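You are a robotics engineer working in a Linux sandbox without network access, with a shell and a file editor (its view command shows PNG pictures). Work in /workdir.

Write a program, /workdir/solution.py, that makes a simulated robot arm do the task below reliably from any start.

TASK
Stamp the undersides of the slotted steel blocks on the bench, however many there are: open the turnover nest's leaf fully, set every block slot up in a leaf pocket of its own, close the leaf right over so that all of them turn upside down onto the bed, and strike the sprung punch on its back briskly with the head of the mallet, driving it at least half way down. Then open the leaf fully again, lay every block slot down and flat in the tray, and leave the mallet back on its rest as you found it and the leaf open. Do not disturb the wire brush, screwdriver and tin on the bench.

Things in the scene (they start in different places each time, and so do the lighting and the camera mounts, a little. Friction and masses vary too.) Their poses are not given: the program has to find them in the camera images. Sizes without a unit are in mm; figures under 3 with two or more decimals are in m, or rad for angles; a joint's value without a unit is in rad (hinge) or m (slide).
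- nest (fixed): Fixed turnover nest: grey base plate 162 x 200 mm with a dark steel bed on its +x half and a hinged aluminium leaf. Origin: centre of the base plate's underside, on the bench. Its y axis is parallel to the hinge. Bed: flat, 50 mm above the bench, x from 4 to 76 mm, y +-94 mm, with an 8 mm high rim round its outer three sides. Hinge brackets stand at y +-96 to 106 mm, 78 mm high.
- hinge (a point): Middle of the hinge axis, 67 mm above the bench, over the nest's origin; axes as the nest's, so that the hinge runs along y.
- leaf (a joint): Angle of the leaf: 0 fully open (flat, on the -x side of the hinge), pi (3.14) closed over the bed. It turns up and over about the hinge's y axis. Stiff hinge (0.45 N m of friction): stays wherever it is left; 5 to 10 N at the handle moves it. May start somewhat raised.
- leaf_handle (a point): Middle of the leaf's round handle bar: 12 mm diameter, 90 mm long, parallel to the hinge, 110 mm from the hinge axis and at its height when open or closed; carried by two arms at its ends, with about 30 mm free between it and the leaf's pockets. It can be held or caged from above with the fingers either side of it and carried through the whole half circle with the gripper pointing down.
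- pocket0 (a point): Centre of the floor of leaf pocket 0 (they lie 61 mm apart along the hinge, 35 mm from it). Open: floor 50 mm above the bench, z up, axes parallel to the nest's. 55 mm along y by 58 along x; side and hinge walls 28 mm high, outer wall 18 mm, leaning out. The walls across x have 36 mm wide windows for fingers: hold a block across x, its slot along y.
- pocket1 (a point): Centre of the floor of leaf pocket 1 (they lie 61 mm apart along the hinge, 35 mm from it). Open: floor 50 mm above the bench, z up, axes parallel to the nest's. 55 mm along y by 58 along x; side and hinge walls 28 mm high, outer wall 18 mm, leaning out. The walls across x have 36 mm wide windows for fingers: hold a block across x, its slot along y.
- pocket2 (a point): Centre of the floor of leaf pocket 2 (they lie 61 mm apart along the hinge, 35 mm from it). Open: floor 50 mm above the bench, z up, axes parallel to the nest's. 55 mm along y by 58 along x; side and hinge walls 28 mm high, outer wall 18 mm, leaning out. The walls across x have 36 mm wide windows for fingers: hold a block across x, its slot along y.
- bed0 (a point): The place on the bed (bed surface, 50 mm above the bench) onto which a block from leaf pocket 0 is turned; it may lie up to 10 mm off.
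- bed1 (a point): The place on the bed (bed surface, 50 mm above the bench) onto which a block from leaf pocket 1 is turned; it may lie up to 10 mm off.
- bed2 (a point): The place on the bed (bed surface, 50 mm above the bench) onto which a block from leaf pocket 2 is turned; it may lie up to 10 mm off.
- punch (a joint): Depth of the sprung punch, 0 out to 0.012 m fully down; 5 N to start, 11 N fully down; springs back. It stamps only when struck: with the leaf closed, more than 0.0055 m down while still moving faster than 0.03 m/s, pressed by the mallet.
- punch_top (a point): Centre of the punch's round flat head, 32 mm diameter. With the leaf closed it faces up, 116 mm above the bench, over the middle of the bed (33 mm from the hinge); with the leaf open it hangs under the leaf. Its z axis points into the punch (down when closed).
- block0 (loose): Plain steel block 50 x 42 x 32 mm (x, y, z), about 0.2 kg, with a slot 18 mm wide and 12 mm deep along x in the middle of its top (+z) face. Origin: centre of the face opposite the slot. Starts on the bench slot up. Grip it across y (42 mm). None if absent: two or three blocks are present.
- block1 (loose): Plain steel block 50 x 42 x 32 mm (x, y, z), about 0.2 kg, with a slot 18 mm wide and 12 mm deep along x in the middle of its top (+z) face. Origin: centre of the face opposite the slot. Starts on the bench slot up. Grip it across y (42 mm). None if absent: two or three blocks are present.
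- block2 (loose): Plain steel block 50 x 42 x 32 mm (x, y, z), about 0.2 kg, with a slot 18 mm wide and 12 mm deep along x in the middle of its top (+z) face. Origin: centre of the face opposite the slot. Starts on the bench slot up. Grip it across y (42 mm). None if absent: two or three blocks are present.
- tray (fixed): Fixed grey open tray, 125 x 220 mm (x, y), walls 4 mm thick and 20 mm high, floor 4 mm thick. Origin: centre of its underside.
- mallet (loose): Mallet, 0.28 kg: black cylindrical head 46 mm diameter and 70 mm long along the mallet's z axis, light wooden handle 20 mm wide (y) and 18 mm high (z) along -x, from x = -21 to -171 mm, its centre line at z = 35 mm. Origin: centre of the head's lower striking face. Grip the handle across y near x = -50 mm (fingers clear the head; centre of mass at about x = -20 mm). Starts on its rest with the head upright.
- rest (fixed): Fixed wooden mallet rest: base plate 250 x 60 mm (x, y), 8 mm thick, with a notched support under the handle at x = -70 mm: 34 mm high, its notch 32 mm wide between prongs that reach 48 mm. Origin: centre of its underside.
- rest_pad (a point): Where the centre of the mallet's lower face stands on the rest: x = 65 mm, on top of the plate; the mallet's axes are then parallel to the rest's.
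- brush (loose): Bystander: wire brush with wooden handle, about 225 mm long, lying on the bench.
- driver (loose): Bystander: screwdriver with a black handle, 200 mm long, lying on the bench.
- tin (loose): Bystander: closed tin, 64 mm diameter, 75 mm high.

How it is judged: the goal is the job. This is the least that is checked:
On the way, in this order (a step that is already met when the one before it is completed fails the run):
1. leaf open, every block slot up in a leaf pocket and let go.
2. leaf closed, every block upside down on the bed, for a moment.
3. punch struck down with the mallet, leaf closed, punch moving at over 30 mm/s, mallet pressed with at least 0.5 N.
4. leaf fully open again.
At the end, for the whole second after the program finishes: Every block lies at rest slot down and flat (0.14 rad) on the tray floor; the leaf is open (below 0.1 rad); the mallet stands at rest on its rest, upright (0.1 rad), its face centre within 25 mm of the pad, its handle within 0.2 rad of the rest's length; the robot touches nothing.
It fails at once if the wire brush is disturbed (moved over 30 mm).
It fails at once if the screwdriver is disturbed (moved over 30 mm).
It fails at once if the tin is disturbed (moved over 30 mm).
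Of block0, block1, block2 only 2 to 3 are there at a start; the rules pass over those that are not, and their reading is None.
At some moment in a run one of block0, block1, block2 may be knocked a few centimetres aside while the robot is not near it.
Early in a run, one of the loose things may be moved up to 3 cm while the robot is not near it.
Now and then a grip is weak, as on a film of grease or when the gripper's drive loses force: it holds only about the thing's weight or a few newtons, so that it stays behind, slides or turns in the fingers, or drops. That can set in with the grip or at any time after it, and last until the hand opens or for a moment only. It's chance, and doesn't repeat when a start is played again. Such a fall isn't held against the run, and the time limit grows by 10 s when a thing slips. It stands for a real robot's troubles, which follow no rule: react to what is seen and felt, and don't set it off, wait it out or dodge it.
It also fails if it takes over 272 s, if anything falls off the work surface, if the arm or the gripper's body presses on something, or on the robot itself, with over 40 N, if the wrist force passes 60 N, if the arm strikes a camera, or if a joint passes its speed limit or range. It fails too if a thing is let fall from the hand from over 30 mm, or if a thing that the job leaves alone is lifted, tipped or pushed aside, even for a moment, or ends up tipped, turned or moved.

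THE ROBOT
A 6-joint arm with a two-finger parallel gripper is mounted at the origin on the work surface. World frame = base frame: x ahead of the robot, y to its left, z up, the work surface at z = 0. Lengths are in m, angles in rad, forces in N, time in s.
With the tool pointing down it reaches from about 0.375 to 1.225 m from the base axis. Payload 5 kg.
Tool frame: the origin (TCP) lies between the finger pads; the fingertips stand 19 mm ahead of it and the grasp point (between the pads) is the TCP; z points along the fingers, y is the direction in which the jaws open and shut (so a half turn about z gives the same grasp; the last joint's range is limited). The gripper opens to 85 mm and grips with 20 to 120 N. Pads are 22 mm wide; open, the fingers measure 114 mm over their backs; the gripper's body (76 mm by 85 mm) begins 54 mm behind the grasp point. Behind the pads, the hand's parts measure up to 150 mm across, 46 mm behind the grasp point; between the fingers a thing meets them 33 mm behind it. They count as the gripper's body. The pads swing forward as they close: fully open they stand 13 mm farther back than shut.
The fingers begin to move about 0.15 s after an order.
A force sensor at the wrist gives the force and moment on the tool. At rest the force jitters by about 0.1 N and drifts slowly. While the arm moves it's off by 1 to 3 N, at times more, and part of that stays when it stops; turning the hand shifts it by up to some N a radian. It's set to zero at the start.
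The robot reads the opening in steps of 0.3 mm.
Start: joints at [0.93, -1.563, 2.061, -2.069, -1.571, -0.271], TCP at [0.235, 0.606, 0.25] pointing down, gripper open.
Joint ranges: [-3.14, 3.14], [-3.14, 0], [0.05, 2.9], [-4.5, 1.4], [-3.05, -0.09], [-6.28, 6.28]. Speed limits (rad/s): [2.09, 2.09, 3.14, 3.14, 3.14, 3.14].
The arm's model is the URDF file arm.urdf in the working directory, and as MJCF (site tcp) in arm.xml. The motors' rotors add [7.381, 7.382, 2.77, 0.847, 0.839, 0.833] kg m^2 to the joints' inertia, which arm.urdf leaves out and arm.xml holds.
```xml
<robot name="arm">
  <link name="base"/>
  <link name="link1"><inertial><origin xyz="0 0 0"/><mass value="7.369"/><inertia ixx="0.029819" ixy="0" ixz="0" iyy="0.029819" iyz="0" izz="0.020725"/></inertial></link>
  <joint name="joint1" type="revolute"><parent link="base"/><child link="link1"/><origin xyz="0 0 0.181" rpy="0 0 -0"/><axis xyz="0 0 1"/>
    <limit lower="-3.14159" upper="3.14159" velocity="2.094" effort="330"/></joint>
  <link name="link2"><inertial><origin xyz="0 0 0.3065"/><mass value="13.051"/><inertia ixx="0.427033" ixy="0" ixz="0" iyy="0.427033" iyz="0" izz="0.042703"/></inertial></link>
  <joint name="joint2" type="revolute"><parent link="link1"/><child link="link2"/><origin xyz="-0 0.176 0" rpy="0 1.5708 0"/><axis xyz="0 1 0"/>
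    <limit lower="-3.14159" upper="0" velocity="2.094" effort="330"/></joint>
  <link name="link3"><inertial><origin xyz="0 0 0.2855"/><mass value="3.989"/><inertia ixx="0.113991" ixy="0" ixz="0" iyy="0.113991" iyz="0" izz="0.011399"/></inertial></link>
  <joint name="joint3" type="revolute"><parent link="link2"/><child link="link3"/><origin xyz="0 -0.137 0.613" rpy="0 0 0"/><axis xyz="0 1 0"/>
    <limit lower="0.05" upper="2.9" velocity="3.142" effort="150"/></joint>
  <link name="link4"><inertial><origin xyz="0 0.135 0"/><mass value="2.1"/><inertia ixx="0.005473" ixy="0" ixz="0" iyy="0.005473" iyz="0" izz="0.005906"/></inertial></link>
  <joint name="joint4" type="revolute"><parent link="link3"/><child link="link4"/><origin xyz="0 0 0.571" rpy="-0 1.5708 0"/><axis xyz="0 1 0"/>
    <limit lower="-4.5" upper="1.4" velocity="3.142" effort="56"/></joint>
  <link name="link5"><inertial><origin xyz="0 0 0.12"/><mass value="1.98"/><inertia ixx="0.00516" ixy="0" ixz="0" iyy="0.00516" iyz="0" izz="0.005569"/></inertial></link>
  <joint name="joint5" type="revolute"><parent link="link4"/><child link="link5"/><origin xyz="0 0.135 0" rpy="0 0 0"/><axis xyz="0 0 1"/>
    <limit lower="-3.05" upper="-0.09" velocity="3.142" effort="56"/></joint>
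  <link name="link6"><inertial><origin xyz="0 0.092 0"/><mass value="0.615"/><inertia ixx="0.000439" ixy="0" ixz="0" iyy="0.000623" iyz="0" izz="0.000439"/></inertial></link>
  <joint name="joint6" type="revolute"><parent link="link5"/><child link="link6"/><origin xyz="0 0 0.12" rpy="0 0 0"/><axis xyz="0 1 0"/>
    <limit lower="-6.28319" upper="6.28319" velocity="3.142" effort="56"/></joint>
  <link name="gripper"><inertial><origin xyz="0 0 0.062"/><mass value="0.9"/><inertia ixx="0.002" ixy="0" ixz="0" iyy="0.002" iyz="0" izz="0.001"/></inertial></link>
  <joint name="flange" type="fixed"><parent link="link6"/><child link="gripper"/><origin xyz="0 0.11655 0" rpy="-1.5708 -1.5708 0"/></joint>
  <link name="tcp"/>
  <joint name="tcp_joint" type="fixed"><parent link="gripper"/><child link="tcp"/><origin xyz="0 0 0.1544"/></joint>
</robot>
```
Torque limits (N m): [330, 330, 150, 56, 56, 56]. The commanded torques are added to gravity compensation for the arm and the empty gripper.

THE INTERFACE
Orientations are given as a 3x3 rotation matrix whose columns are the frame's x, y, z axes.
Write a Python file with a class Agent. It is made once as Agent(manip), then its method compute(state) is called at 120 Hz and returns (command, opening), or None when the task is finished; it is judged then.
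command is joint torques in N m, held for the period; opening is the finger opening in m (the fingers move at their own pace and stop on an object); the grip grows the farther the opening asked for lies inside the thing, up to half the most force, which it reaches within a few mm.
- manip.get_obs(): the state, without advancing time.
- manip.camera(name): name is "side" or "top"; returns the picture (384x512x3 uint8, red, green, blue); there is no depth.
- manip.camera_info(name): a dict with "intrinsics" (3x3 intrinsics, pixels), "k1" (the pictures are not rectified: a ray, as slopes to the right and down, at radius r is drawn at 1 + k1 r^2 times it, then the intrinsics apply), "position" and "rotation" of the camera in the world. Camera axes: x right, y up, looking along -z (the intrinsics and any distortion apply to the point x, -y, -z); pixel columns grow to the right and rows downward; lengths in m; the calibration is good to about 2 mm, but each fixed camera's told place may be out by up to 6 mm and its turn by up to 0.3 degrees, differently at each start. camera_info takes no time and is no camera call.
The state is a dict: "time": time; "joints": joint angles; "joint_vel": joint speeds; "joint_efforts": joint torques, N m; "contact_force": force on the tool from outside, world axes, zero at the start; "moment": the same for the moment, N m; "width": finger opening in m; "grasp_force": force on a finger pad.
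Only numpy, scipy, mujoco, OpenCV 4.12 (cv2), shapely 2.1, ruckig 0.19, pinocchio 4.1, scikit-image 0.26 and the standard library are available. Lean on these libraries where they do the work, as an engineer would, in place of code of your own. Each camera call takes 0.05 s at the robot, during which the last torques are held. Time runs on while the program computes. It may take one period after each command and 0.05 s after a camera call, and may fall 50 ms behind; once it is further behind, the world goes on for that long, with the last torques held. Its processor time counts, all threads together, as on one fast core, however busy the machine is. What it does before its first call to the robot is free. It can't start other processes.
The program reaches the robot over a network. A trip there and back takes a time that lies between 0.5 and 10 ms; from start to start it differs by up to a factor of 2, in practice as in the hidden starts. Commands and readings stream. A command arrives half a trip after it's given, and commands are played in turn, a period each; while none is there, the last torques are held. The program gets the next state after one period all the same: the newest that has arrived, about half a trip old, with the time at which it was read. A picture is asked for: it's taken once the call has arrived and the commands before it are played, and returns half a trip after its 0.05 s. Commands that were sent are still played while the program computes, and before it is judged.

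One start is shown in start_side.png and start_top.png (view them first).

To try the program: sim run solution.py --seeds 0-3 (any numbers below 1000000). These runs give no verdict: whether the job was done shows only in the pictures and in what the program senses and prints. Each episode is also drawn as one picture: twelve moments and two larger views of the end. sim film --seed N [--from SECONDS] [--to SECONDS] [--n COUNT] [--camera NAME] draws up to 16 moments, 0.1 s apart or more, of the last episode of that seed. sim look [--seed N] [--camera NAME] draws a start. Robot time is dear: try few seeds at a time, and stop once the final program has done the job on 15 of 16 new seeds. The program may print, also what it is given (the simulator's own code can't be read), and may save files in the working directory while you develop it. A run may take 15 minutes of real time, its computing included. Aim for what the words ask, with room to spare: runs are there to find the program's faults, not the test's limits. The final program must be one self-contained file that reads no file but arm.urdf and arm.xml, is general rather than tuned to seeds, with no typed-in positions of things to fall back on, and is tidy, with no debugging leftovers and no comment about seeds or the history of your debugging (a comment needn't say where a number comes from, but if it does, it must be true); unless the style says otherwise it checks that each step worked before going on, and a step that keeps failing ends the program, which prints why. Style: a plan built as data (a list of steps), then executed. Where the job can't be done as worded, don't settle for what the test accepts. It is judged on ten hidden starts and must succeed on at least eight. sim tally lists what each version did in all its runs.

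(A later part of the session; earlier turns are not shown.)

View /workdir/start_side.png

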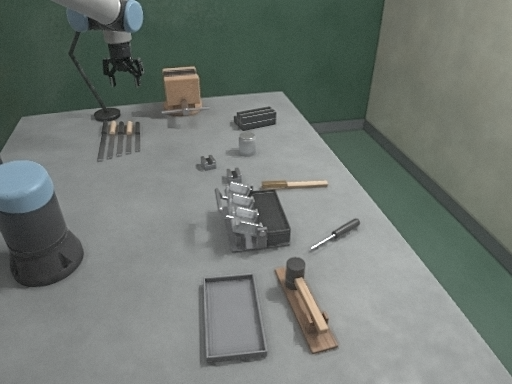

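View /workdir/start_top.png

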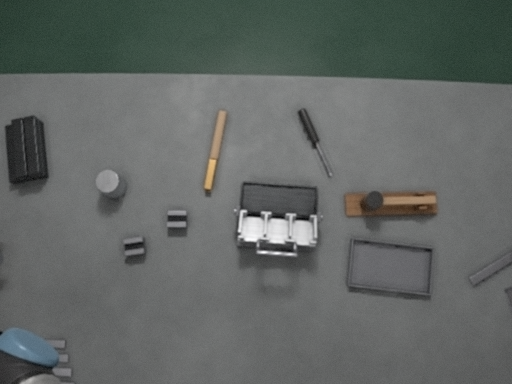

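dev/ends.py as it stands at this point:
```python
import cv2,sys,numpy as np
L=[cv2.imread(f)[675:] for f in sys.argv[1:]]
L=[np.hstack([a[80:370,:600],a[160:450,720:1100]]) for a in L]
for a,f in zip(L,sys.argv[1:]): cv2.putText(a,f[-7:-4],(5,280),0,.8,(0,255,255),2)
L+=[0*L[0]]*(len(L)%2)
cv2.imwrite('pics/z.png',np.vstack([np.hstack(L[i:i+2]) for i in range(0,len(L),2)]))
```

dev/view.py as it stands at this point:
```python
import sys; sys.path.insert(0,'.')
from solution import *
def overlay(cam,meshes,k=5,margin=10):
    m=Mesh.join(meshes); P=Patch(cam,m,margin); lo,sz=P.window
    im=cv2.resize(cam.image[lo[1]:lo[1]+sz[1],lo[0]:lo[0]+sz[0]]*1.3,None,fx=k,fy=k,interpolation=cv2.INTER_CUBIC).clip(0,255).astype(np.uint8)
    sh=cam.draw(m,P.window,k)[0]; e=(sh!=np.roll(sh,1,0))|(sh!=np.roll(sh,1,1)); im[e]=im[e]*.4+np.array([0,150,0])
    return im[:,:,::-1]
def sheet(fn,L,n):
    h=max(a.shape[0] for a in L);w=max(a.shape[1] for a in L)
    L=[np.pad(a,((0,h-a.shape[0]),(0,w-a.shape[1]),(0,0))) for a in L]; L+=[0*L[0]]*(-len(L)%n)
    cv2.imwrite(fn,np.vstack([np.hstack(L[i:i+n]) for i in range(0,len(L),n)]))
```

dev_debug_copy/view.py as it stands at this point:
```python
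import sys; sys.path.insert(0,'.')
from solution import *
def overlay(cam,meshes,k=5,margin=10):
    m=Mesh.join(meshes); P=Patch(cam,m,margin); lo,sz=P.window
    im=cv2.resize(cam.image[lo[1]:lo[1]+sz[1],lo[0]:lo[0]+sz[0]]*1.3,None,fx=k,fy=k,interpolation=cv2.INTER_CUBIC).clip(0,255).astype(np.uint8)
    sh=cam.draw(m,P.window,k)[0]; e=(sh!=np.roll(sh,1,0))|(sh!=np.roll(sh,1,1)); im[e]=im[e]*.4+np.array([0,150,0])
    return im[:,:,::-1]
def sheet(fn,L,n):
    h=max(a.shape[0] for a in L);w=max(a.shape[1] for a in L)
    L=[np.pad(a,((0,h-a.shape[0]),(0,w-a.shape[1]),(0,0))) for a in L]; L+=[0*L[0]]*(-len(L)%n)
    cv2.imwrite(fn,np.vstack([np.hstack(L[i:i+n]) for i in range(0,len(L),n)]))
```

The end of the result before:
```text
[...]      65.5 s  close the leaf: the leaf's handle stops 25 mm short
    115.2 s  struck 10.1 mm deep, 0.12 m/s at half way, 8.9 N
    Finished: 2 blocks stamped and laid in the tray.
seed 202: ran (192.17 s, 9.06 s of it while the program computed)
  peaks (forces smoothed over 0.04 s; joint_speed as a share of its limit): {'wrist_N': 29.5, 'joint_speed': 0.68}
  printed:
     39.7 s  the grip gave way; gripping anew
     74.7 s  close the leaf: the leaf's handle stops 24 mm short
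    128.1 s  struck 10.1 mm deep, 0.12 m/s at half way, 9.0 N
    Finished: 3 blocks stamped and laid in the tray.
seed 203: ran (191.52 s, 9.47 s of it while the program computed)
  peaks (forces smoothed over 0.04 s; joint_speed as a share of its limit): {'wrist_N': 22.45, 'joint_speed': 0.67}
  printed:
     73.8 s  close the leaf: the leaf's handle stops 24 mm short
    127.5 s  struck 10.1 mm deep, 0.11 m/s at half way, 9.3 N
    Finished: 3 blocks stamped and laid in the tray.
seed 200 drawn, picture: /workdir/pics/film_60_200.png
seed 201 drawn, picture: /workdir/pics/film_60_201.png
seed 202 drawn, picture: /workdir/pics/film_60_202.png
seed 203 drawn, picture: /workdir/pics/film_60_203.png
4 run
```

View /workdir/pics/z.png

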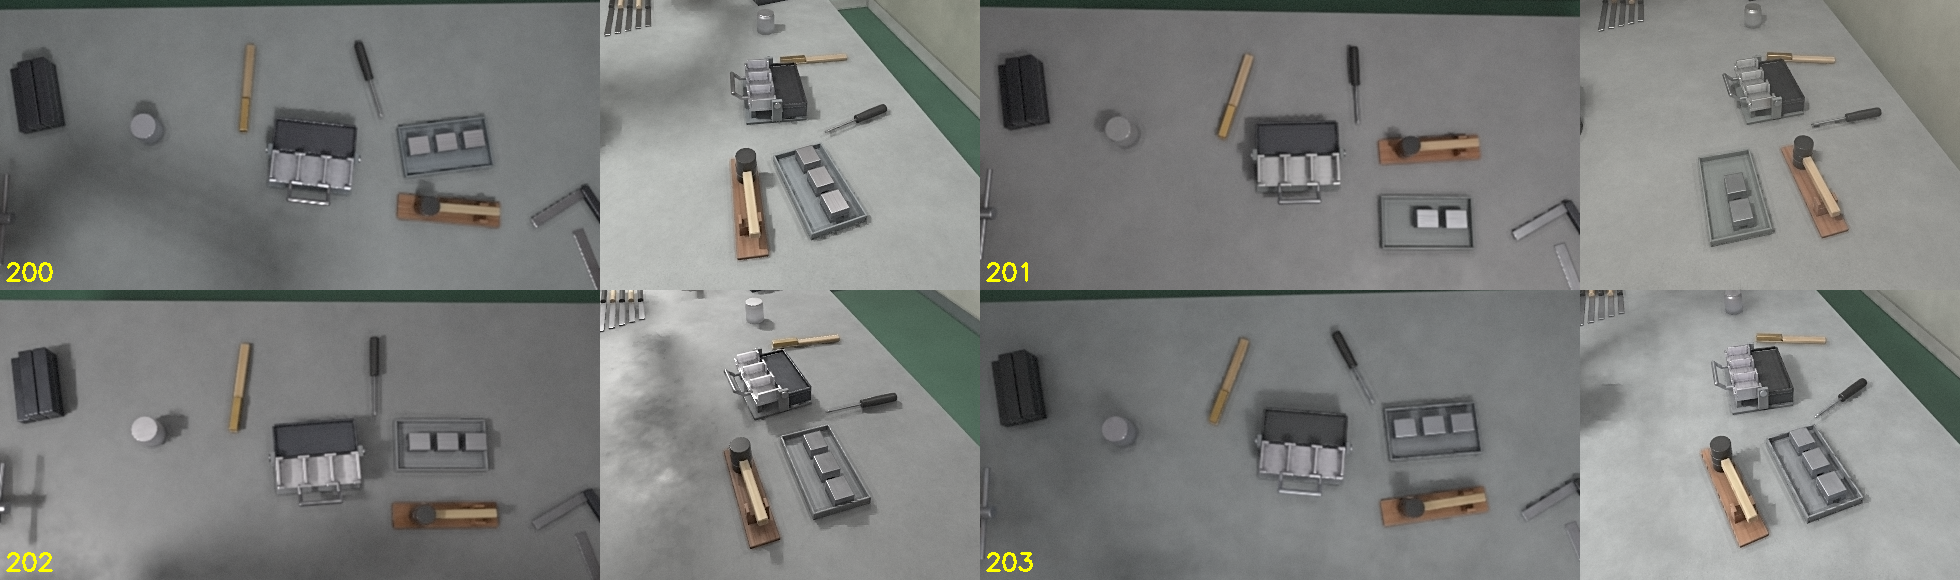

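```bash
cd /workdir && sim run solution.py --seeds 204-207 > data/f204.txt; grep -v ': done$' data/f204.txt; python dev/ends.py pics/film_*_20[4-7].png
```

View /workdir/pics/z.png

```text
seed 204: ran (169.47 s, 8.41 s of it while the program computed)
  peaks (forces smoothed over 0.04 s; joint_speed as a share of its limit): {'wrist_N': 21.73, 'joint_speed': 0.75}
  printed:
     26.8 s  load block 1: the fingers closed to 28 mm, not 42
     35.4 s  the grip gave way; gripping anew
     69.9 s  close the leaf: the leaf's handle stops 24 mm short
    119.3 s  struck 10.0 mm deep, 0.11 m/s at half way, 9.4 N
    Finished: 2 blocks stamped and laid in the tray.
seed 205: ran (193.45 s, 8.38 s of it while the program computed)
  peaks (forces smoothed over 0.04 s; joint_speed as a share of its limit): {'wrist_N': 22.21, 'joint_speed': 0.66}
  printed:
     27.3 s  the grip gave way; gripping anew
     29.5 s  the grip gave way; gripping anew
     75.9 s  close the leaf: the leaf's handle stops 25 mm short
    129.7 s  struck 10.1 mm deep, 0.11 m/s at half way, 9.6 N
    Finished: 3 blocks stamped and laid in the tray.
seed 206: ran (169.22 s, 7.09 s of it while the program computed)
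  peaks (forces smoothed over 0.04 s; joint_speed as a share of its limit): {'wrist_N': 21.27, 'joint_speed': 0.68}
  printed:
     46.0 s  the grip gave way; gripping anew
     70.0 s  close the leaf: the leaf's handle stops 24 mm short
    120.1 s  struck 10.1 mm deep, 0.11 m/s at half way, 9.3 N
    Finished: 2 blocks stamped and laid in the tray.
seed 207: ran (195.29 s, 9.1 s of it while the program computed)
  peaks (forces smoothed over 0.04 s; joint_speed as a share of its limit): {'wrist_N': 21.49, 'joint_speed': 0.69}
  printed:
     77.8 s  close the leaf: the leaf's handle stops 23 mm short
    131.6 s  struck 10.1 mm deep, 0.12 m/s at half way, 9.5 N
    Finished: 3 blocks stamped and laid in the tray.
seed 204 drawn, picture: /workdir/pics/film_64_204.png
seed 205 drawn, picture: /workdir/pics/film_64_205.png
seed 206 drawn, picture: /workdir/pics/film_64_206.png
seed 207 drawn, picture: /workdir/pics/film_64_207.png
4 run
```

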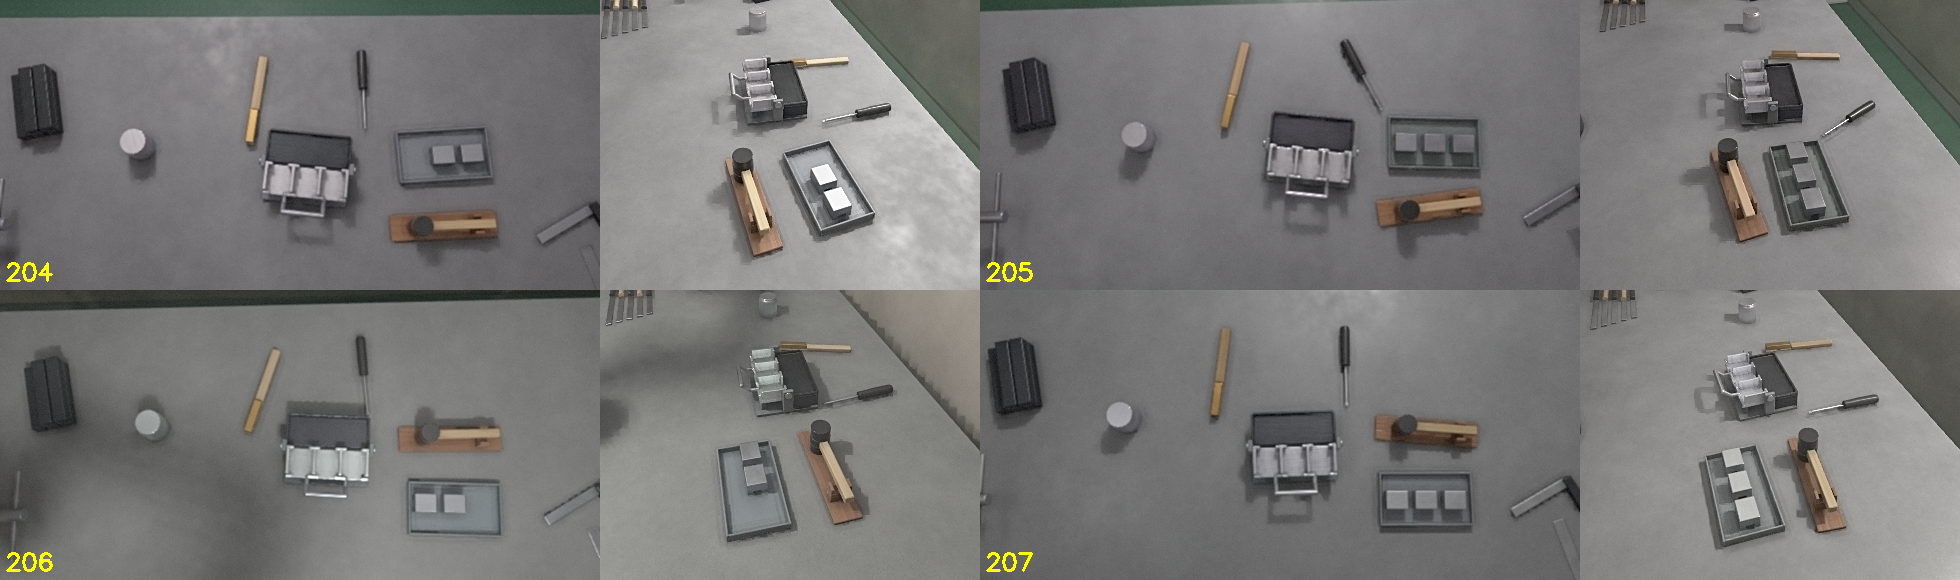

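```bash
cd /workdir && f=$(sim film --seed 204 --from 21.5 --to 27 --n 12 --camera top | sed 's/picture: //'); cp $f pics/k204.png; sim run solution.py --seeds 208-211 > data/f208.txt; grep -v ': done$' data/f208.txt; python dev/ends.py pics/film_*_20[89].png pics/film_*_21[01].png
```

View /workdir/pics/k204.png

View /workdir/pics/z.png

```text
seed 208: ran (25.54 s, 2.91 s of it while the program computed)
  peaks (forces smoothed over 0.04 s; joint_speed as a share of its limit): {'wrist_N': 2.67, 'joint_speed': 0.33}
  printed:
      7.4 s  touch the nest: the bed is not where it was seen
     11.3 s  touch the nest: the bed is not where it was seen
     15.1 s  touch the nest: the bed is not where it was seen
     19.0 s  touch the nest: the bed is not where it was seen
     22.9 s  touch the nest: the bed is not where it was seen
    Giving up: 'touch the nest' failed 5 times, last because the bed is not where it was seen.
seed 209: ran (158.62 s, 7.98 s of it while the program computed)
  peaks (forces smoothed over 0.04 s; joint_speed as a share of its limit): {'wrist_N': 22.2, 'joint_speed': 0.67}
  printed:
     60.0 s  close the leaf: the leaf's handle stops 25 mm short
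    109.0 s  struck 10.1 mm deep, 0.11 m/s at half way, 8.9 N
    Finished: 2 blocks stamped and laid in the tray.
seed 210: ran (212.96 s, 10.68 s of it while the program computed)
  peaks (forces smoothed over 0.04 s; joint_speed as a share of its limit): {'wrist_N': 20.76, 'joint_speed': 0.68}
  printed:
     44.3 s  the grip gave way; gripping anew
     78.6 s  close the leaf: the leaf's handle stops 24 mm short
    130.3 s  strike the punch: the mallet has moved in the hand
    148.7 s  struck 10.1 mm deep, 0.11 m/s at half way, 9.5 N
    Finished: 3 blocks stamped and laid in the tray.
seed 211: ran (160.25 s, 7.85 s of it while the program computed)
  peaks (forces smoothed over 0.04 s; joint_speed as a share of its limit): {'wrist_N': 19.98, 'joint_speed': 0.68}
  printed:
     62.1 s  close the leaf: the leaf's handle stops 25 mm short
    111.2 s  struck 10.1 mm deep, 0.12 m/s at half way, 9.3 N
    Finished: 2 blocks stamped and laid in the tray.
seed 208 drawn, picture: /workdir/pics/film_68_208.png
seed 209 drawn, picture: /workdir/pics/film_68_209.png
seed 210 drawn, picture: /workdir/pics/film_68_210.png
seed 211 drawn, picture: /workdir/pics/film_68_211.png
4 run
```

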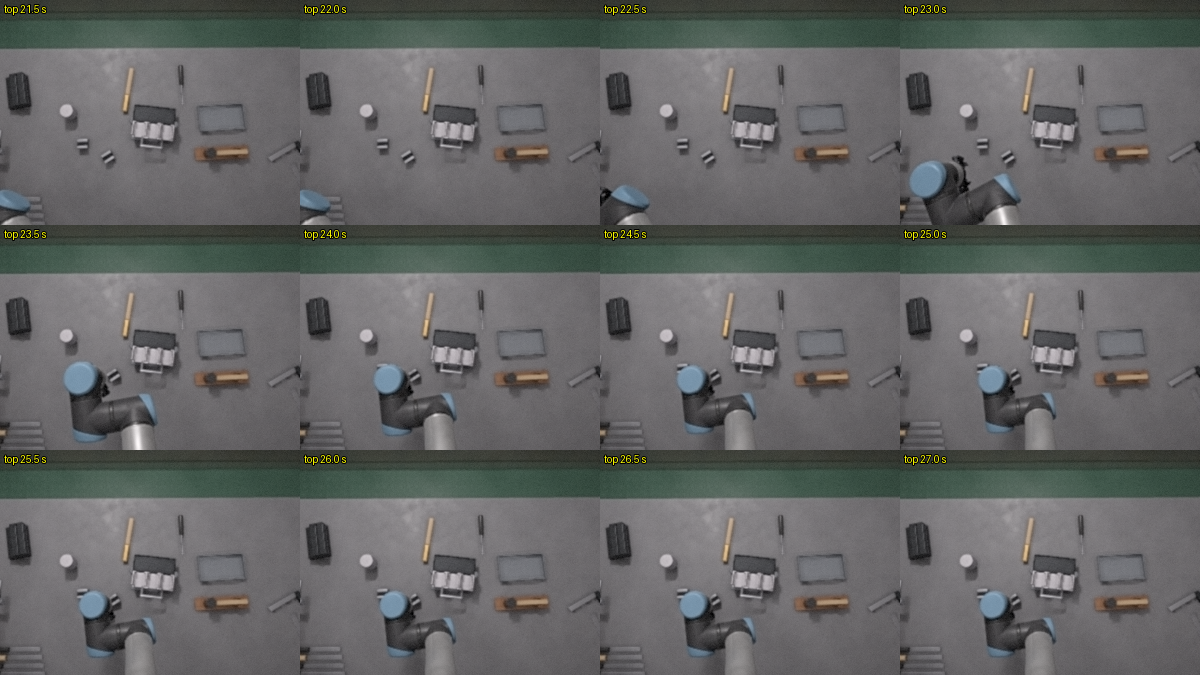

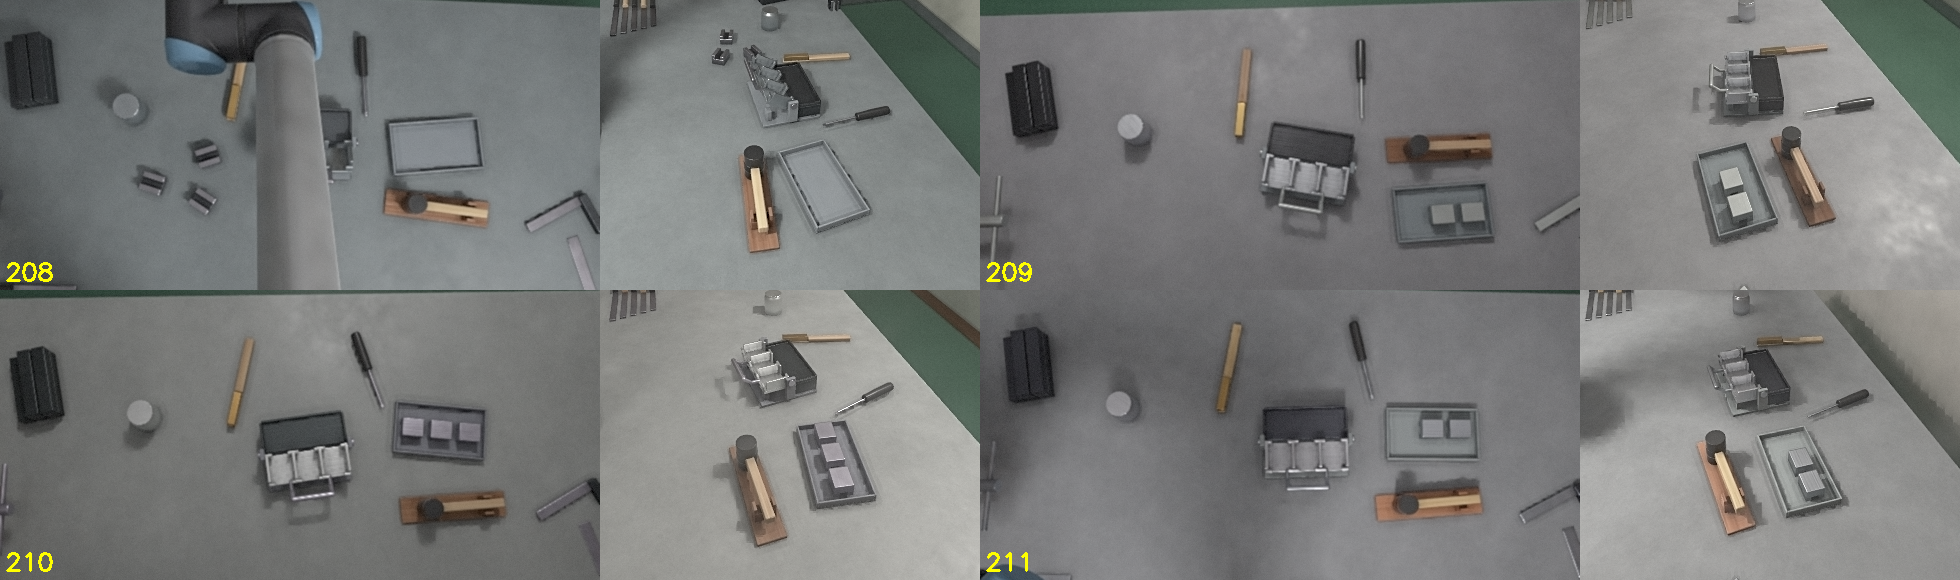

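```bash
cd /workdir && cat dev/probe.py; sim run dev/probe.py --seeds 208 | tail -4; ls -t data | head -3
```

```text
import numpy as np, pickle, os, time
class Agent:
    def __init__(s, m):
        s.m=m; s.n=0
        s.q0=None
    def compute(s, st):
        if s.n==0:
            d={'st':st}
            for c in ('top','side'):
                d[c]=[s.m.camera(c) for i in range(4)]
                d[c+'_info']=s.m.camera_info(c)
            pickle.dump(d,open('/workdir/data/p_%d.pkl'%(time.time()*1000),'wb'))
        s.n+=1
        if s.n>2: return None
        return np.zeros(6),0.085
seed 208: ran (1.77 s)
  peaks (forces smoothed over 0.04 s; joint_speed as a share of its limit): {'wrist_N': 0.39, 'joint_speed': 0.0}
seed 208 drawn, picture: /workdir/pics/film_69_208.png
1 run
p_1799225516650.pkl
f208.txt
f204.txt
```

```bash
cd /workdir && mv data/p_*.pkl data/s208.pkl; cat > dev/t12.py <<'E'
import sys,pickle; from view import *
from multiprocessing import Pool
np.set_printoptions(precision=3,suppress=True,linewidth=200)
class M:
    def __init__(s,d): s.d=d; s.i=0
    def camera_info(s,n): return s.d[n+'_info']
    def camera(s,n): s.i+=1; return s.d[n][s.i%4]
def load(s):
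    sc=Scene(M(pickle.load(open(f'data/s{s}.pkl','rb')))); sc.capture(); return sc
def one(s):
    sc=load(s); c=NEST_LOOK.search(sc.top,sc.CENTRE,sc.HALF,4); sc.find_nest()
    return s,c[0],c[1:,3],np.array([sc.nest.x,sc.nest.y,sc.nest.yaw,sc.leaf_angle])
if __name__=='__main__':
  with Pool(4) as p:
    for r in p.map(one,[*range(24),208]): print(*r)
  sc=load(208); print(NEST_LOOK.search(sc.top,sc.CENTRE,sc.HALF,6)); cv2.imwrite('pics/z.png',cv2.resize(sc.top.image[40:300,100:420,::-1]*1.3,None,fx=4,fy=4,interpolation=cv2.INTER_CUBIC))
E
OMP_NUM_THREADS=1 python dev/t12.py
```

View /workdir/pics/z.png

```text
0 [0.583 0.005 6.109 0.563] [0.391 0.367 0.356] [0.585 0.006 6.085 0.468]
1 [0.57  0.05  0.175 0.732] [0.487 0.485 0.44 ] [0.572 0.051 0.181 0.182]
2 [0.573 0.007 6.109 0.683] [0.469 0.447 0.35 ] [0.575 0.007 6.119 0.337]
3 [0.562 0.    0.    0.626] [0.455 0.413 0.358] [0.564 0.    0.024 0.036]
4 [0.585 0.018 6.109 0.588] [0.417 0.388 0.383] [0.584 0.018 6.108 0.403]
5 [0.585 0.035 6.196 0.615] [0.394 0.381 0.374] [0.586 0.036 6.194 0.015]
6 [0.575 0.007 6.196 0.474] [0.353 0.337 0.301] [0.576 0.007 6.231 0.614]
7 [0.578 0.037 6.196 0.683] [0.484 0.477 0.357] [0.58  0.038 6.178 0.176]
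8 [0.575 0.015 0.087 0.655] [0.428 0.424 0.417] [0.575 0.016 0.076 0.161]
9 [0.595 0.007 0.087 0.667] [0.447 0.414 0.376] [0.594 0.008 0.104 0.448]
10 [0.59  0.003 6.109 0.666] [0.459 0.454 0.386] [0.591 0.001 6.137 0.352]
11 [0.555 0.018 6.109 0.619] [0.376 0.374 0.368] [0.557 0.018 6.093 0.111]
12 [0.568 0.045 6.196 0.587] [0.448 0.42  0.406] [0.568 0.045 6.153 0.176]
13 [0.593 0.04  6.196 0.669] [0.438 0.388 0.388] [0.594 0.04  6.186 0.066]
14 [0.585 0.013 0.175 0.611] [0.437 0.427 0.356] [0.585 0.015 0.144 0.358]
15 [0.58  0.037 6.109 0.588] [0.411 0.386 0.384] [0.582 0.038 6.105 0.322]
16 [0.575 0.007 6.196 0.655] [0.484 0.446 0.389] [0.575 0.009 6.211 0.373]
17 [0.58  0.005 6.196 0.583] [0.367 0.358 0.358] [0.582 0.005 6.228 0.131]
18 [0.57  0.033 6.109 0.476] [0.35  0.343 0.33 ] [0.572 0.032 6.116 0.609]
19 [0.575 0.048 6.109 0.672] [0.499 0.421 0.387] [0.578 0.047 6.11  0.131]
20 [0.565 0.01  0.    0.604] [0.434 0.415 0.415] [0.567 0.011 0.004 0.257]
21 [0.59  0.03  6.109 0.654] [0.434 0.432 0.39 ] [0.591 0.03  6.115 0.373]
22 [ 0.568 -0.003  0.087  0.625] [0.455 0.438 0.413] [ 0.57  -0.001  0.055  0.287]
23 [0.58  0.02  6.109 0.588] [0.43  0.397 0.364] [0.583 0.021 6.122 0.388]
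208 [0.76  0.285 4.538 0.395] [0.362 0.352 0.35 ] [0.76  0.292 4.567 3.142]
[[ 0.76   0.285  4.538  0.395]
 [ 0.588  0.025  0.087  0.362]
 [ 0.655 -0.245  3.229  0.352]
 [ 0.735 -0.258  3.229  0.35 ]
 [ 0.72   0.29   4.538  0.338]
 [ 0.8    0.278  4.538  0.334]]
[ WARN:0@14.056] global loadsave.cpp:1063 imwrite_ Unsupported depth image for selected encoder is fallbacked to CV_8U.
```

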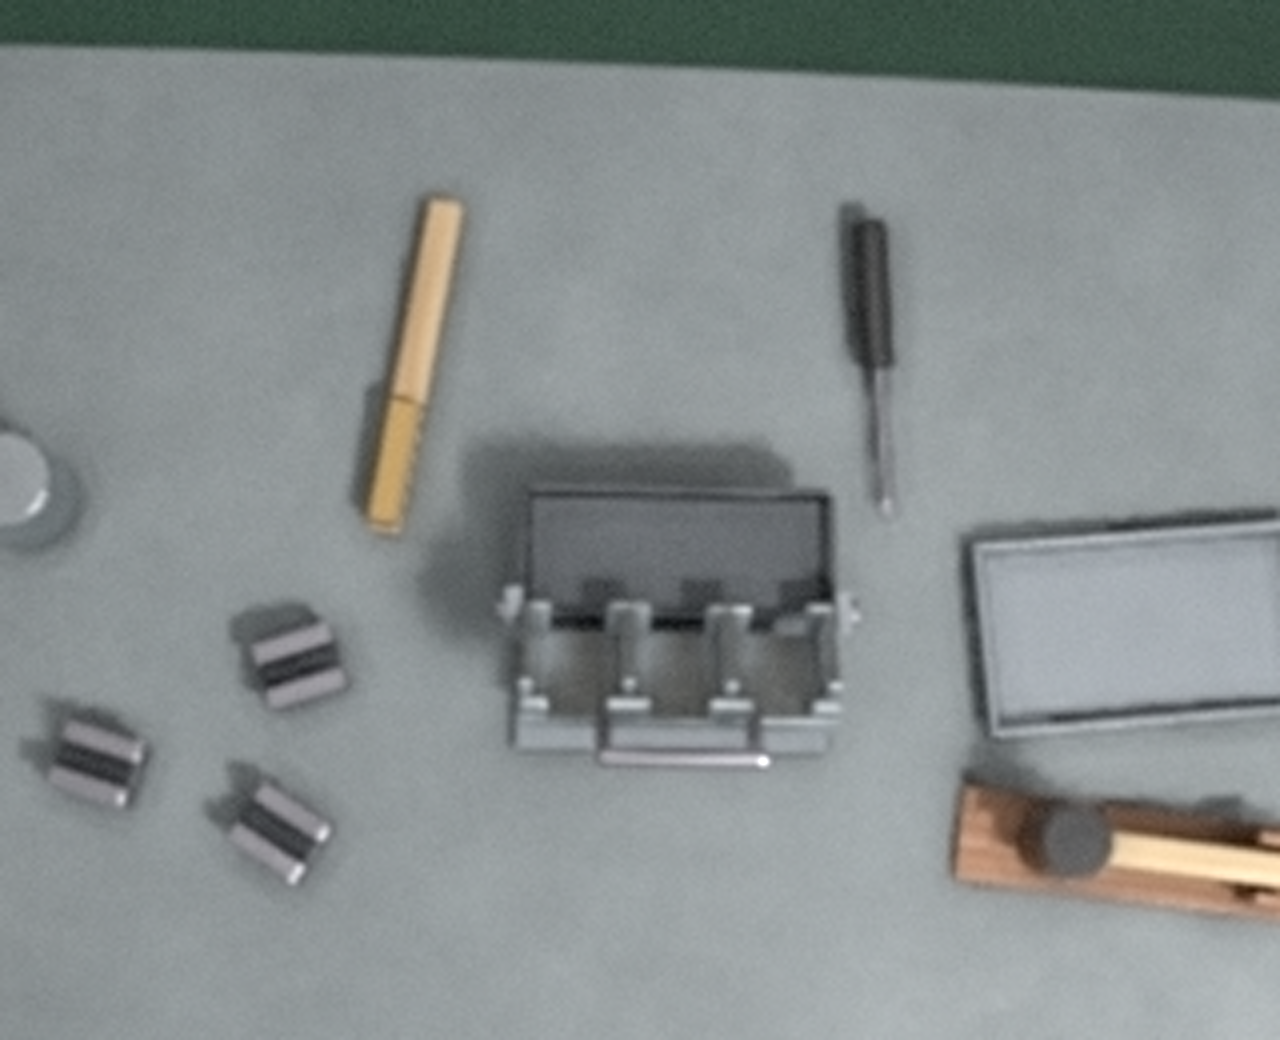

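```bash
cd /workdir && sed -i 's/for i in range(4)/for i in range(2)/' dev/probe.py; for s in $(seq 300 347); do sim run dev/probe.py --seeds $s >/dev/null; mv data/p_*.pkl data/s$s.pkl; done; sed -i 's/s.i%4/s.i%2/' dev/t12.py
cat > dev/t13.py <<'E'
from t12 import *
import time
def one(s):
    sc=load(s); t=time.process_time(); C=NEST_LOOK.search(sc.top,sc.CENTRE,sc.HALF,10); o=[]
    for *pose,score in C:
        P=[Patch(c,stand(nest_with_leaf(.35),pose),6,2) for c in sc.cameras]
        r=np.min([[np.std(p.residual(stand(nest_with_leaf(a),pose)))/np.std(p.colours) for p in P] for a in (.1,.35,.6)],0)
        g=np.max([[np.mean(p.colours**2)-np.mean(p.residual(stand(nest_with_leaf(a),pose))**2) for p in P] for a in (.1,.35,.6)],0)
        o.append([np.hypot(pose[0]-.578,pose[1]-.025)<.04 and abs(wrap(pose[2]))<.25,score,*r,*g])
    o=np.array(o,float); T=o[o[:,0]>0]; F=o[o[:,0]==0]
    return s,np.flatnonzero(o[:,0]),T[0,1:] if len(T) else None,np.r_[F[:,1].max(),F[:,2:4].min(0),F[:,4:].max(0)],round(T[0,2]*T[0,3],2),round((F[:,2]*F[:,3]).min(),2)
with Pool(4) as p:
    for r in p.map(one,[*range(24),208,*range(300,348)]): print(*r)
E
OMP_NUM_THREADS=1 python dev/t13.py
```

```text
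0 [0] [   0.564    0.434    0.585  548.599 1004.984] [   0.391    0.564    0.577  621.641 1153.573] 0.25 0.33
1 [0 1] [  0.73    0.337   0.7   736.592 657.971] [  0.485   0.523   0.656 578.281 661.414] 0.24 0.37
2 [0] [   0.684    0.406    0.524  728.303 2704.805] [   0.468    0.473    0.585  753.458 2045.045] 0.21 0.28
3 [0 1] [   0.628    0.452    0.697  810.503 1197.106] [   0.415    0.402    0.723  911.406 1401.221] 0.32 0.29
4 [0] [  0.588   0.45    0.481 773.36  903.94 ] [  0.416   0.649   0.573 470.786 887.645] 0.22 0.42
5 [0] [   0.615    0.417    0.499  970.093 1598.228] [   0.399    0.441    0.604  896.843 1243.717] 0.21 0.27
6 [0] [  0.471   0.426   0.523 517.975 374.395] [  0.353   0.402   0.495 435.096 347.432] 0.22 0.2
7 [0] [   0.685    0.384    0.589 2342.233  973.343] [   0.484    0.607    0.597 1253.747 1337.692] 0.23 0.36
8 [0] [   0.654    0.337    0.435 1899.779 1314.499] [   0.428    0.646    0.632 1061.681  999.941] 0.15 0.41
9 [0] [  0.664   0.41    0.727 588.092 790.149] [  0.443   0.434   0.604 804.532 972.025] 0.3 0.26
10 [0] [  0.665   0.432   0.541 363.694 403.37 ] [  0.454   0.489   0.557 523.461 643.141] 0.23 0.27
11 [0] [  0.618   0.399   0.547 998.425 995.42 ] [   0.376    0.629    0.524  627.412 1101.787] 0.22 0.35
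12 [0] [   0.588    0.475    0.634  859.787 1134.011] [  0.448   0.554   0.585 667.458 979.3  ] 0.3 0.32
13 [0] [  0.668   0.421   0.723 611.083 928.519] [  0.438   0.448   0.762 493.868 601.921] 0.3 0.34
14 [0] [  0.609   0.499   0.621 939.737 377.467] [  0.435   0.568   0.549 625.188 456.814] 0.31 0.32
15 [0] [   0.588    0.446    0.578  705.615 1156.091] [   0.411    0.569    0.595  480.156 1125.768] 0.26 0.34
16 [0] [  0.656   0.468   0.513 646.563 995.109] [   0.484    0.493    0.56   759.491 1029.819] 0.24 0.28
17 [0] [   0.584    0.416    0.658  683.858 1119.101] [   0.366    0.4      0.592  723.201 1185.38 ] 0.27 0.24
18 [0] [  0.473   0.478   0.546 467.783 481.585] [  0.348   0.489   0.619 352.885 389.775] 0.26 0.3
19 [0] [   0.672    0.448    0.49   885.494 1221.91 ] [  0.498   0.578   0.599 478.752 837.85 ] 0.22 0.35
20 [0] [   0.602    0.405    0.479  953.094 1134.842] [  0.433   0.621   0.661 625.363 853.712] 0.19 0.42
21 [0] [   0.654    0.45     0.695  703.314 1053.717] [   0.436    0.47     0.597  605.655 1690.522] 0.31 0.28
22 [0 2] [   0.624    0.468    0.618 1510.954  996.629] [  0.455   0.742   0.8   618.015 399.081] 0.29 0.62
23 [0] [   0.587    0.331    0.597 2541.761 1277.541] [   0.428    0.675    0.618 1137.648 1194.24 ] 0.2 0.42
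208 [1] [  0.362   0.578   0.546 414.924 681.772] [  0.397   0.722   0.648  84.992 114.783] 0.32 0.49
300 [0] [  0.639   0.437   0.554 244.651 702.648] [   0.403    0.408    0.548  545.108 1108.445] 0.24 0.22
301 [0 3] [  0.504   0.591   0.678 311.44  630.497] [  0.361   0.521   0.663 405.258 808.739] 0.4 0.35
302 [0] [   0.526    0.449    0.52  1163.662 1301.134] [   0.356    0.675    0.641  654.895 1112.772] 0.23 0.44
303 [0] [   0.66     0.479    0.67   548.738 1082.692] [  0.484   0.704   0.708 357.464 861.878] 0.32 0.5
304 [0] [   0.604    0.528    0.712  675.76  1015.177] [  0.445   0.568   0.779 591.916 691.068] 0.38 0.46
305 [0] [   0.595    0.453    0.543 1068.629 1530.392] [   0.445    0.572    0.545  678.091 1486.686] 0.25 0.31
306 [0] [   0.515    0.471    0.694  412.954 1026.054] [  0.382   0.712   0.705 294.351 620.869] 0.33 0.53
307 [0] [  0.64    0.449   0.574 625.7   639.904] [  0.442   0.4     0.565 713.309 691.499] 0.26 0.23
308 [0] [   0.647    0.49     0.536  684.708 2218.044] [   0.446    0.6      0.742  392.992 1240.03 ] 0.26 0.44
309 [0 2] [   0.613    0.403    0.603  949.195 1017.478] [  0.4     0.542   0.599 469.413 748.171] 0.24 0.32
310 [0] [   0.624    0.373    0.533 1244.572  716.229] [  0.424   0.628   0.606 742.435 674.229] 0.2 0.4
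311 [0] [  0.553   0.49    0.713 832.847 587.434] [  0.401   0.565   0.621 763.731 702.549] 0.35 0.39
312 [0] [   0.624    0.406    0.579  950.505 1036.778] [   0.432    0.653    0.587  615.657 1105.407] 0.24 0.41
313 [0] [  0.526   0.535   0.568 444.939 755.691] [  0.354   0.662   0.621 318.671 730.17 ] 0.3 0.48
314 [0] [   0.579    0.527    0.66   570.861 1721.299] [   0.425    0.547    0.752  550.696 1008.684] 0.35 0.41
315 [0] [   0.465    0.513    0.695  416.679 1008.896] [  0.378   0.637   0.722 418.193 897.44 ] 0.36 0.53
316 [0 3] [   0.618    0.362    0.554 2255.389 1874.48 ] [  0.418   0.71    0.722 926.529 812.979] 0.2 0.57
317 [0 3] [   0.541    0.434    0.633  498.682 1131.555] [  0.352   0.507   0.663 534.578 966.838] 0.27 0.34
318 [0] [   0.669    0.439    0.617  608.926 1709.231] [   0.472    0.457    0.668  585.149 1120.318] 0.27 0.31
319 [0] [   0.649    0.405    0.573 1010.884 1205.964] [   0.443    0.648    0.585  590.7   1008.012] 0.23 0.44
320 [0] [   0.676    0.36     0.583 3523.279 1143.93 ] [   0.475    0.607    0.636 1871.809 1218.726] 0.21 0.39
321 [0 2] [   0.675    0.394    0.664 3299.884 1065.019] [   0.527    0.699    0.659 1604.692 1060.333] 0.26 0.47
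322 [0] [  0.666   0.37    0.616 466.88  605.229] [  0.46    0.625   0.678 304.226 654.454] 0.23 0.48
323 [0] [   0.589    0.454    0.558 1075.063 1126.458] [  0.431   0.523   0.645 669.384 820.203] 0.25 0.34
324 [0] [   0.674    0.226    0.66  5751.525 1003.523] [   0.471    0.615    0.563 2700.957 1191.946] 0.15 0.37
325 [0] [  0.62    0.542   0.541 619.997 825.027] [  0.443   0.543   0.576 520.827 856.114] 0.29 0.31
326 [0] [   0.613    0.37     0.579 2766.294 1435.15 ] [   0.453    0.714    0.733 1196.537 1044.196] 0.21 0.55
327 [0 1] [   0.572    0.375    0.62  2315.623 1069.839] [   0.394    0.642    0.613  968.911 1089.204] 0.23 0.43
328 [0] [   0.549    0.455    0.531  622.989 1241.534] [  0.375   0.653   0.594 371.947 769.481] 0.24 0.48
329 [0] [  0.658   0.444   0.75  364.294 538.185] [  0.453   0.725   0.71  203.327 537.124] 0.33 0.54
330 [0] [   0.584    0.488    0.519  558.286 1161.835] [   0.388    0.428    0.6    795.318 1107.368] 0.25 0.26
331 [0] [   0.629    0.385    0.566 1871.311 1213.568] [   0.415    0.582    0.641  989.359 1185.176] 0.22 0.37
332 [0] [   0.61     0.437    0.533 1033.136 1512.627] [   0.45     0.572    0.577  500.059 1239.133] 0.23 0.33
333 [0] [  0.549   0.493   0.536 344.061 638.133] [  0.379   0.747   0.543 264.32  584.738] 0.26 0.41
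334 [0] [  0.612   0.466   0.56  628.161 925.546] [  0.423   0.578   0.586 421.723 881.84 ] 0.26 0.34
335 [0] [  0.567   0.479   0.553 380.545 446.18 ] [  0.381   0.347   0.501 992.999 826.637] 0.26 0.17
336 [0] [   0.702    0.462    0.571 1403.994 1072.708] [   0.495    0.616    0.615  887.515 1310.481] 0.26 0.38
337 [0] [  0.709   0.429   0.578 409.004 822.349] [  0.478   0.489   0.672 520.728 715.54 ] 0.25 0.33
338 [0] [  0.555   0.574   0.691 511.297 917.92 ] [  0.413   0.729   0.674 360.803 898.117] 0.4 0.5
339 [0] [   0.531    0.533    0.743  656.241 1277.834] [  0.404   0.74    0.611 359.106 731.286] 0.4 0.49
340 [0] [  0.517   0.518   0.761 266.789 601.864] [  0.359   0.756   0.745 204.32  306.351] 0.39 0.57
341 [0] [  0.573   0.336   0.671 530.04  562.574] [  0.383   0.397   0.586 481.768 655.046] 0.23 0.23
342 [0] [  0.615   0.448   0.54  679.425 827.117] [  0.426   0.658   0.573 490.905 888.302] 0.24 0.38
343 [0 1] [   0.683    0.457    0.59   798.81  1152.566] [   0.46     0.646    0.613  476.557 1027.97 ] 0.27 0.44
344 [0] [   0.566    0.379    0.647 1036.896  986.252] [   0.426    0.559    0.629  579.407 1485.347] 0.25 0.35
345 [0] [   0.584    0.377    0.559 2334.823 1200.48 ] [   0.425    0.593    0.606 1063.273 1137.603] 0.21 0.38
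346 [0] [  0.625   0.411   0.662 768.327 445.274] [  0.395   0.678   0.709 474.671 345.655] 0.27 0.5
347 [0] [  0.538   0.543   0.737 385.492 659.512] [  0.398   0.648   0.706 219.845 705.121] 0.4 0.51
```

```bash
cd /workdir && cat > dev/t13.py <<'E'
from t12 import *
R0=[(-0.8, -5, 80, -97, 97), (-0.55, 6, 75, -92, 92), (0.1, -68, -5, -95, 95)]+ [(0.3, x, 7, y - w, y + w) for y in (-92, -31, 31, 92) for x, w in ((-62, 4), (0, 12))]
R1=[(-0.8, -5, 80, -97, 97), (-0.55, 6, 75, -92, 92), (-0.3, -50, -5, -95, 95)]+ [(0.0, x0, x1, y - w, y + w) for y in (-92, -31, 31, 92) for x0,x1, w in ((-50,10, 4), (-3,10, 12),(-58,-48,12))]
L=[Pattern(.058,2*np.pi,5,brightness,lambda l,b=b:detail(l,b),R,m) for R,b,m in ((R0,4.,cv2.TM_CCOEFF_NORMED),(R1,4.,cv2.TM_CCOEFF_NORMED),(R0,10.,cv2.TM_CCOEFF_NORMED),(R1,10.,cv2.TM_CCOEFF_NORMED),(R0,4.,cv2.TM_CCOEFF),(R1,4.,cv2.TM_CCOEFF),(R1,10.,cv2.TM_CCOEFF))]
def one(s):
    sc=load(s); o=[]
    for P in L:
        C=P.search(sc.top,sc.CENTRE,sc.HALF,8); t=(np.hypot(C[:,0]-.578,C[:,1]-.025)<.04)&(abs(wrap(C[:,2]))<.25)
        o.append([C[t,3].max(initial=0),C[~t,3].max()])
    return o
S=[*range(24),208,*range(300,348)]
with Pool(4) as p: R=np.array(p.map(one,S))
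m=R[...,0]/R[...,1]; print(np.sort(m,0)[:6]); print(R[24]); print(np.sort(R[:,:2,0].max(1)/R[:,:2,1].max(1))[:6],np.sort(R[:,2:4,0].max(1)/R[:,2:4,1].max(1))[:6]); print(R[...,0].min(0))
E
OMP_NUM_THREADS=1 python dev/t13.py
```

```text
[[0.912 0.81  0.    0.    1.25  1.125 0.842]
 [1.231 1.076 1.079 0.    1.433 1.407 0.849]
 [1.281 1.13  1.143 0.781 1.463 1.452 0.882]
 [1.312 1.141 1.145 0.816 1.477 1.469 0.984]
 [1.314 1.142 1.158 0.837 1.489 1.476 1.016]
 [1.327 1.142 1.164 0.873 1.496 1.488 1.047]]
[[ 0.362  0.397]
 [ 0.371  0.457]
 [ 0.     0.383]
 [ 0.     0.444]
 [39.499 31.606]
 [34.774 30.922]
 [62.858 74.049]]
[0.81  1.231 1.235 1.245 1.247 1.248] [0.    1.079 1.143 1.158 1.161 1.164]
[ 0.362  0.371  0.     0.    39.499 33.289 62.858]
```

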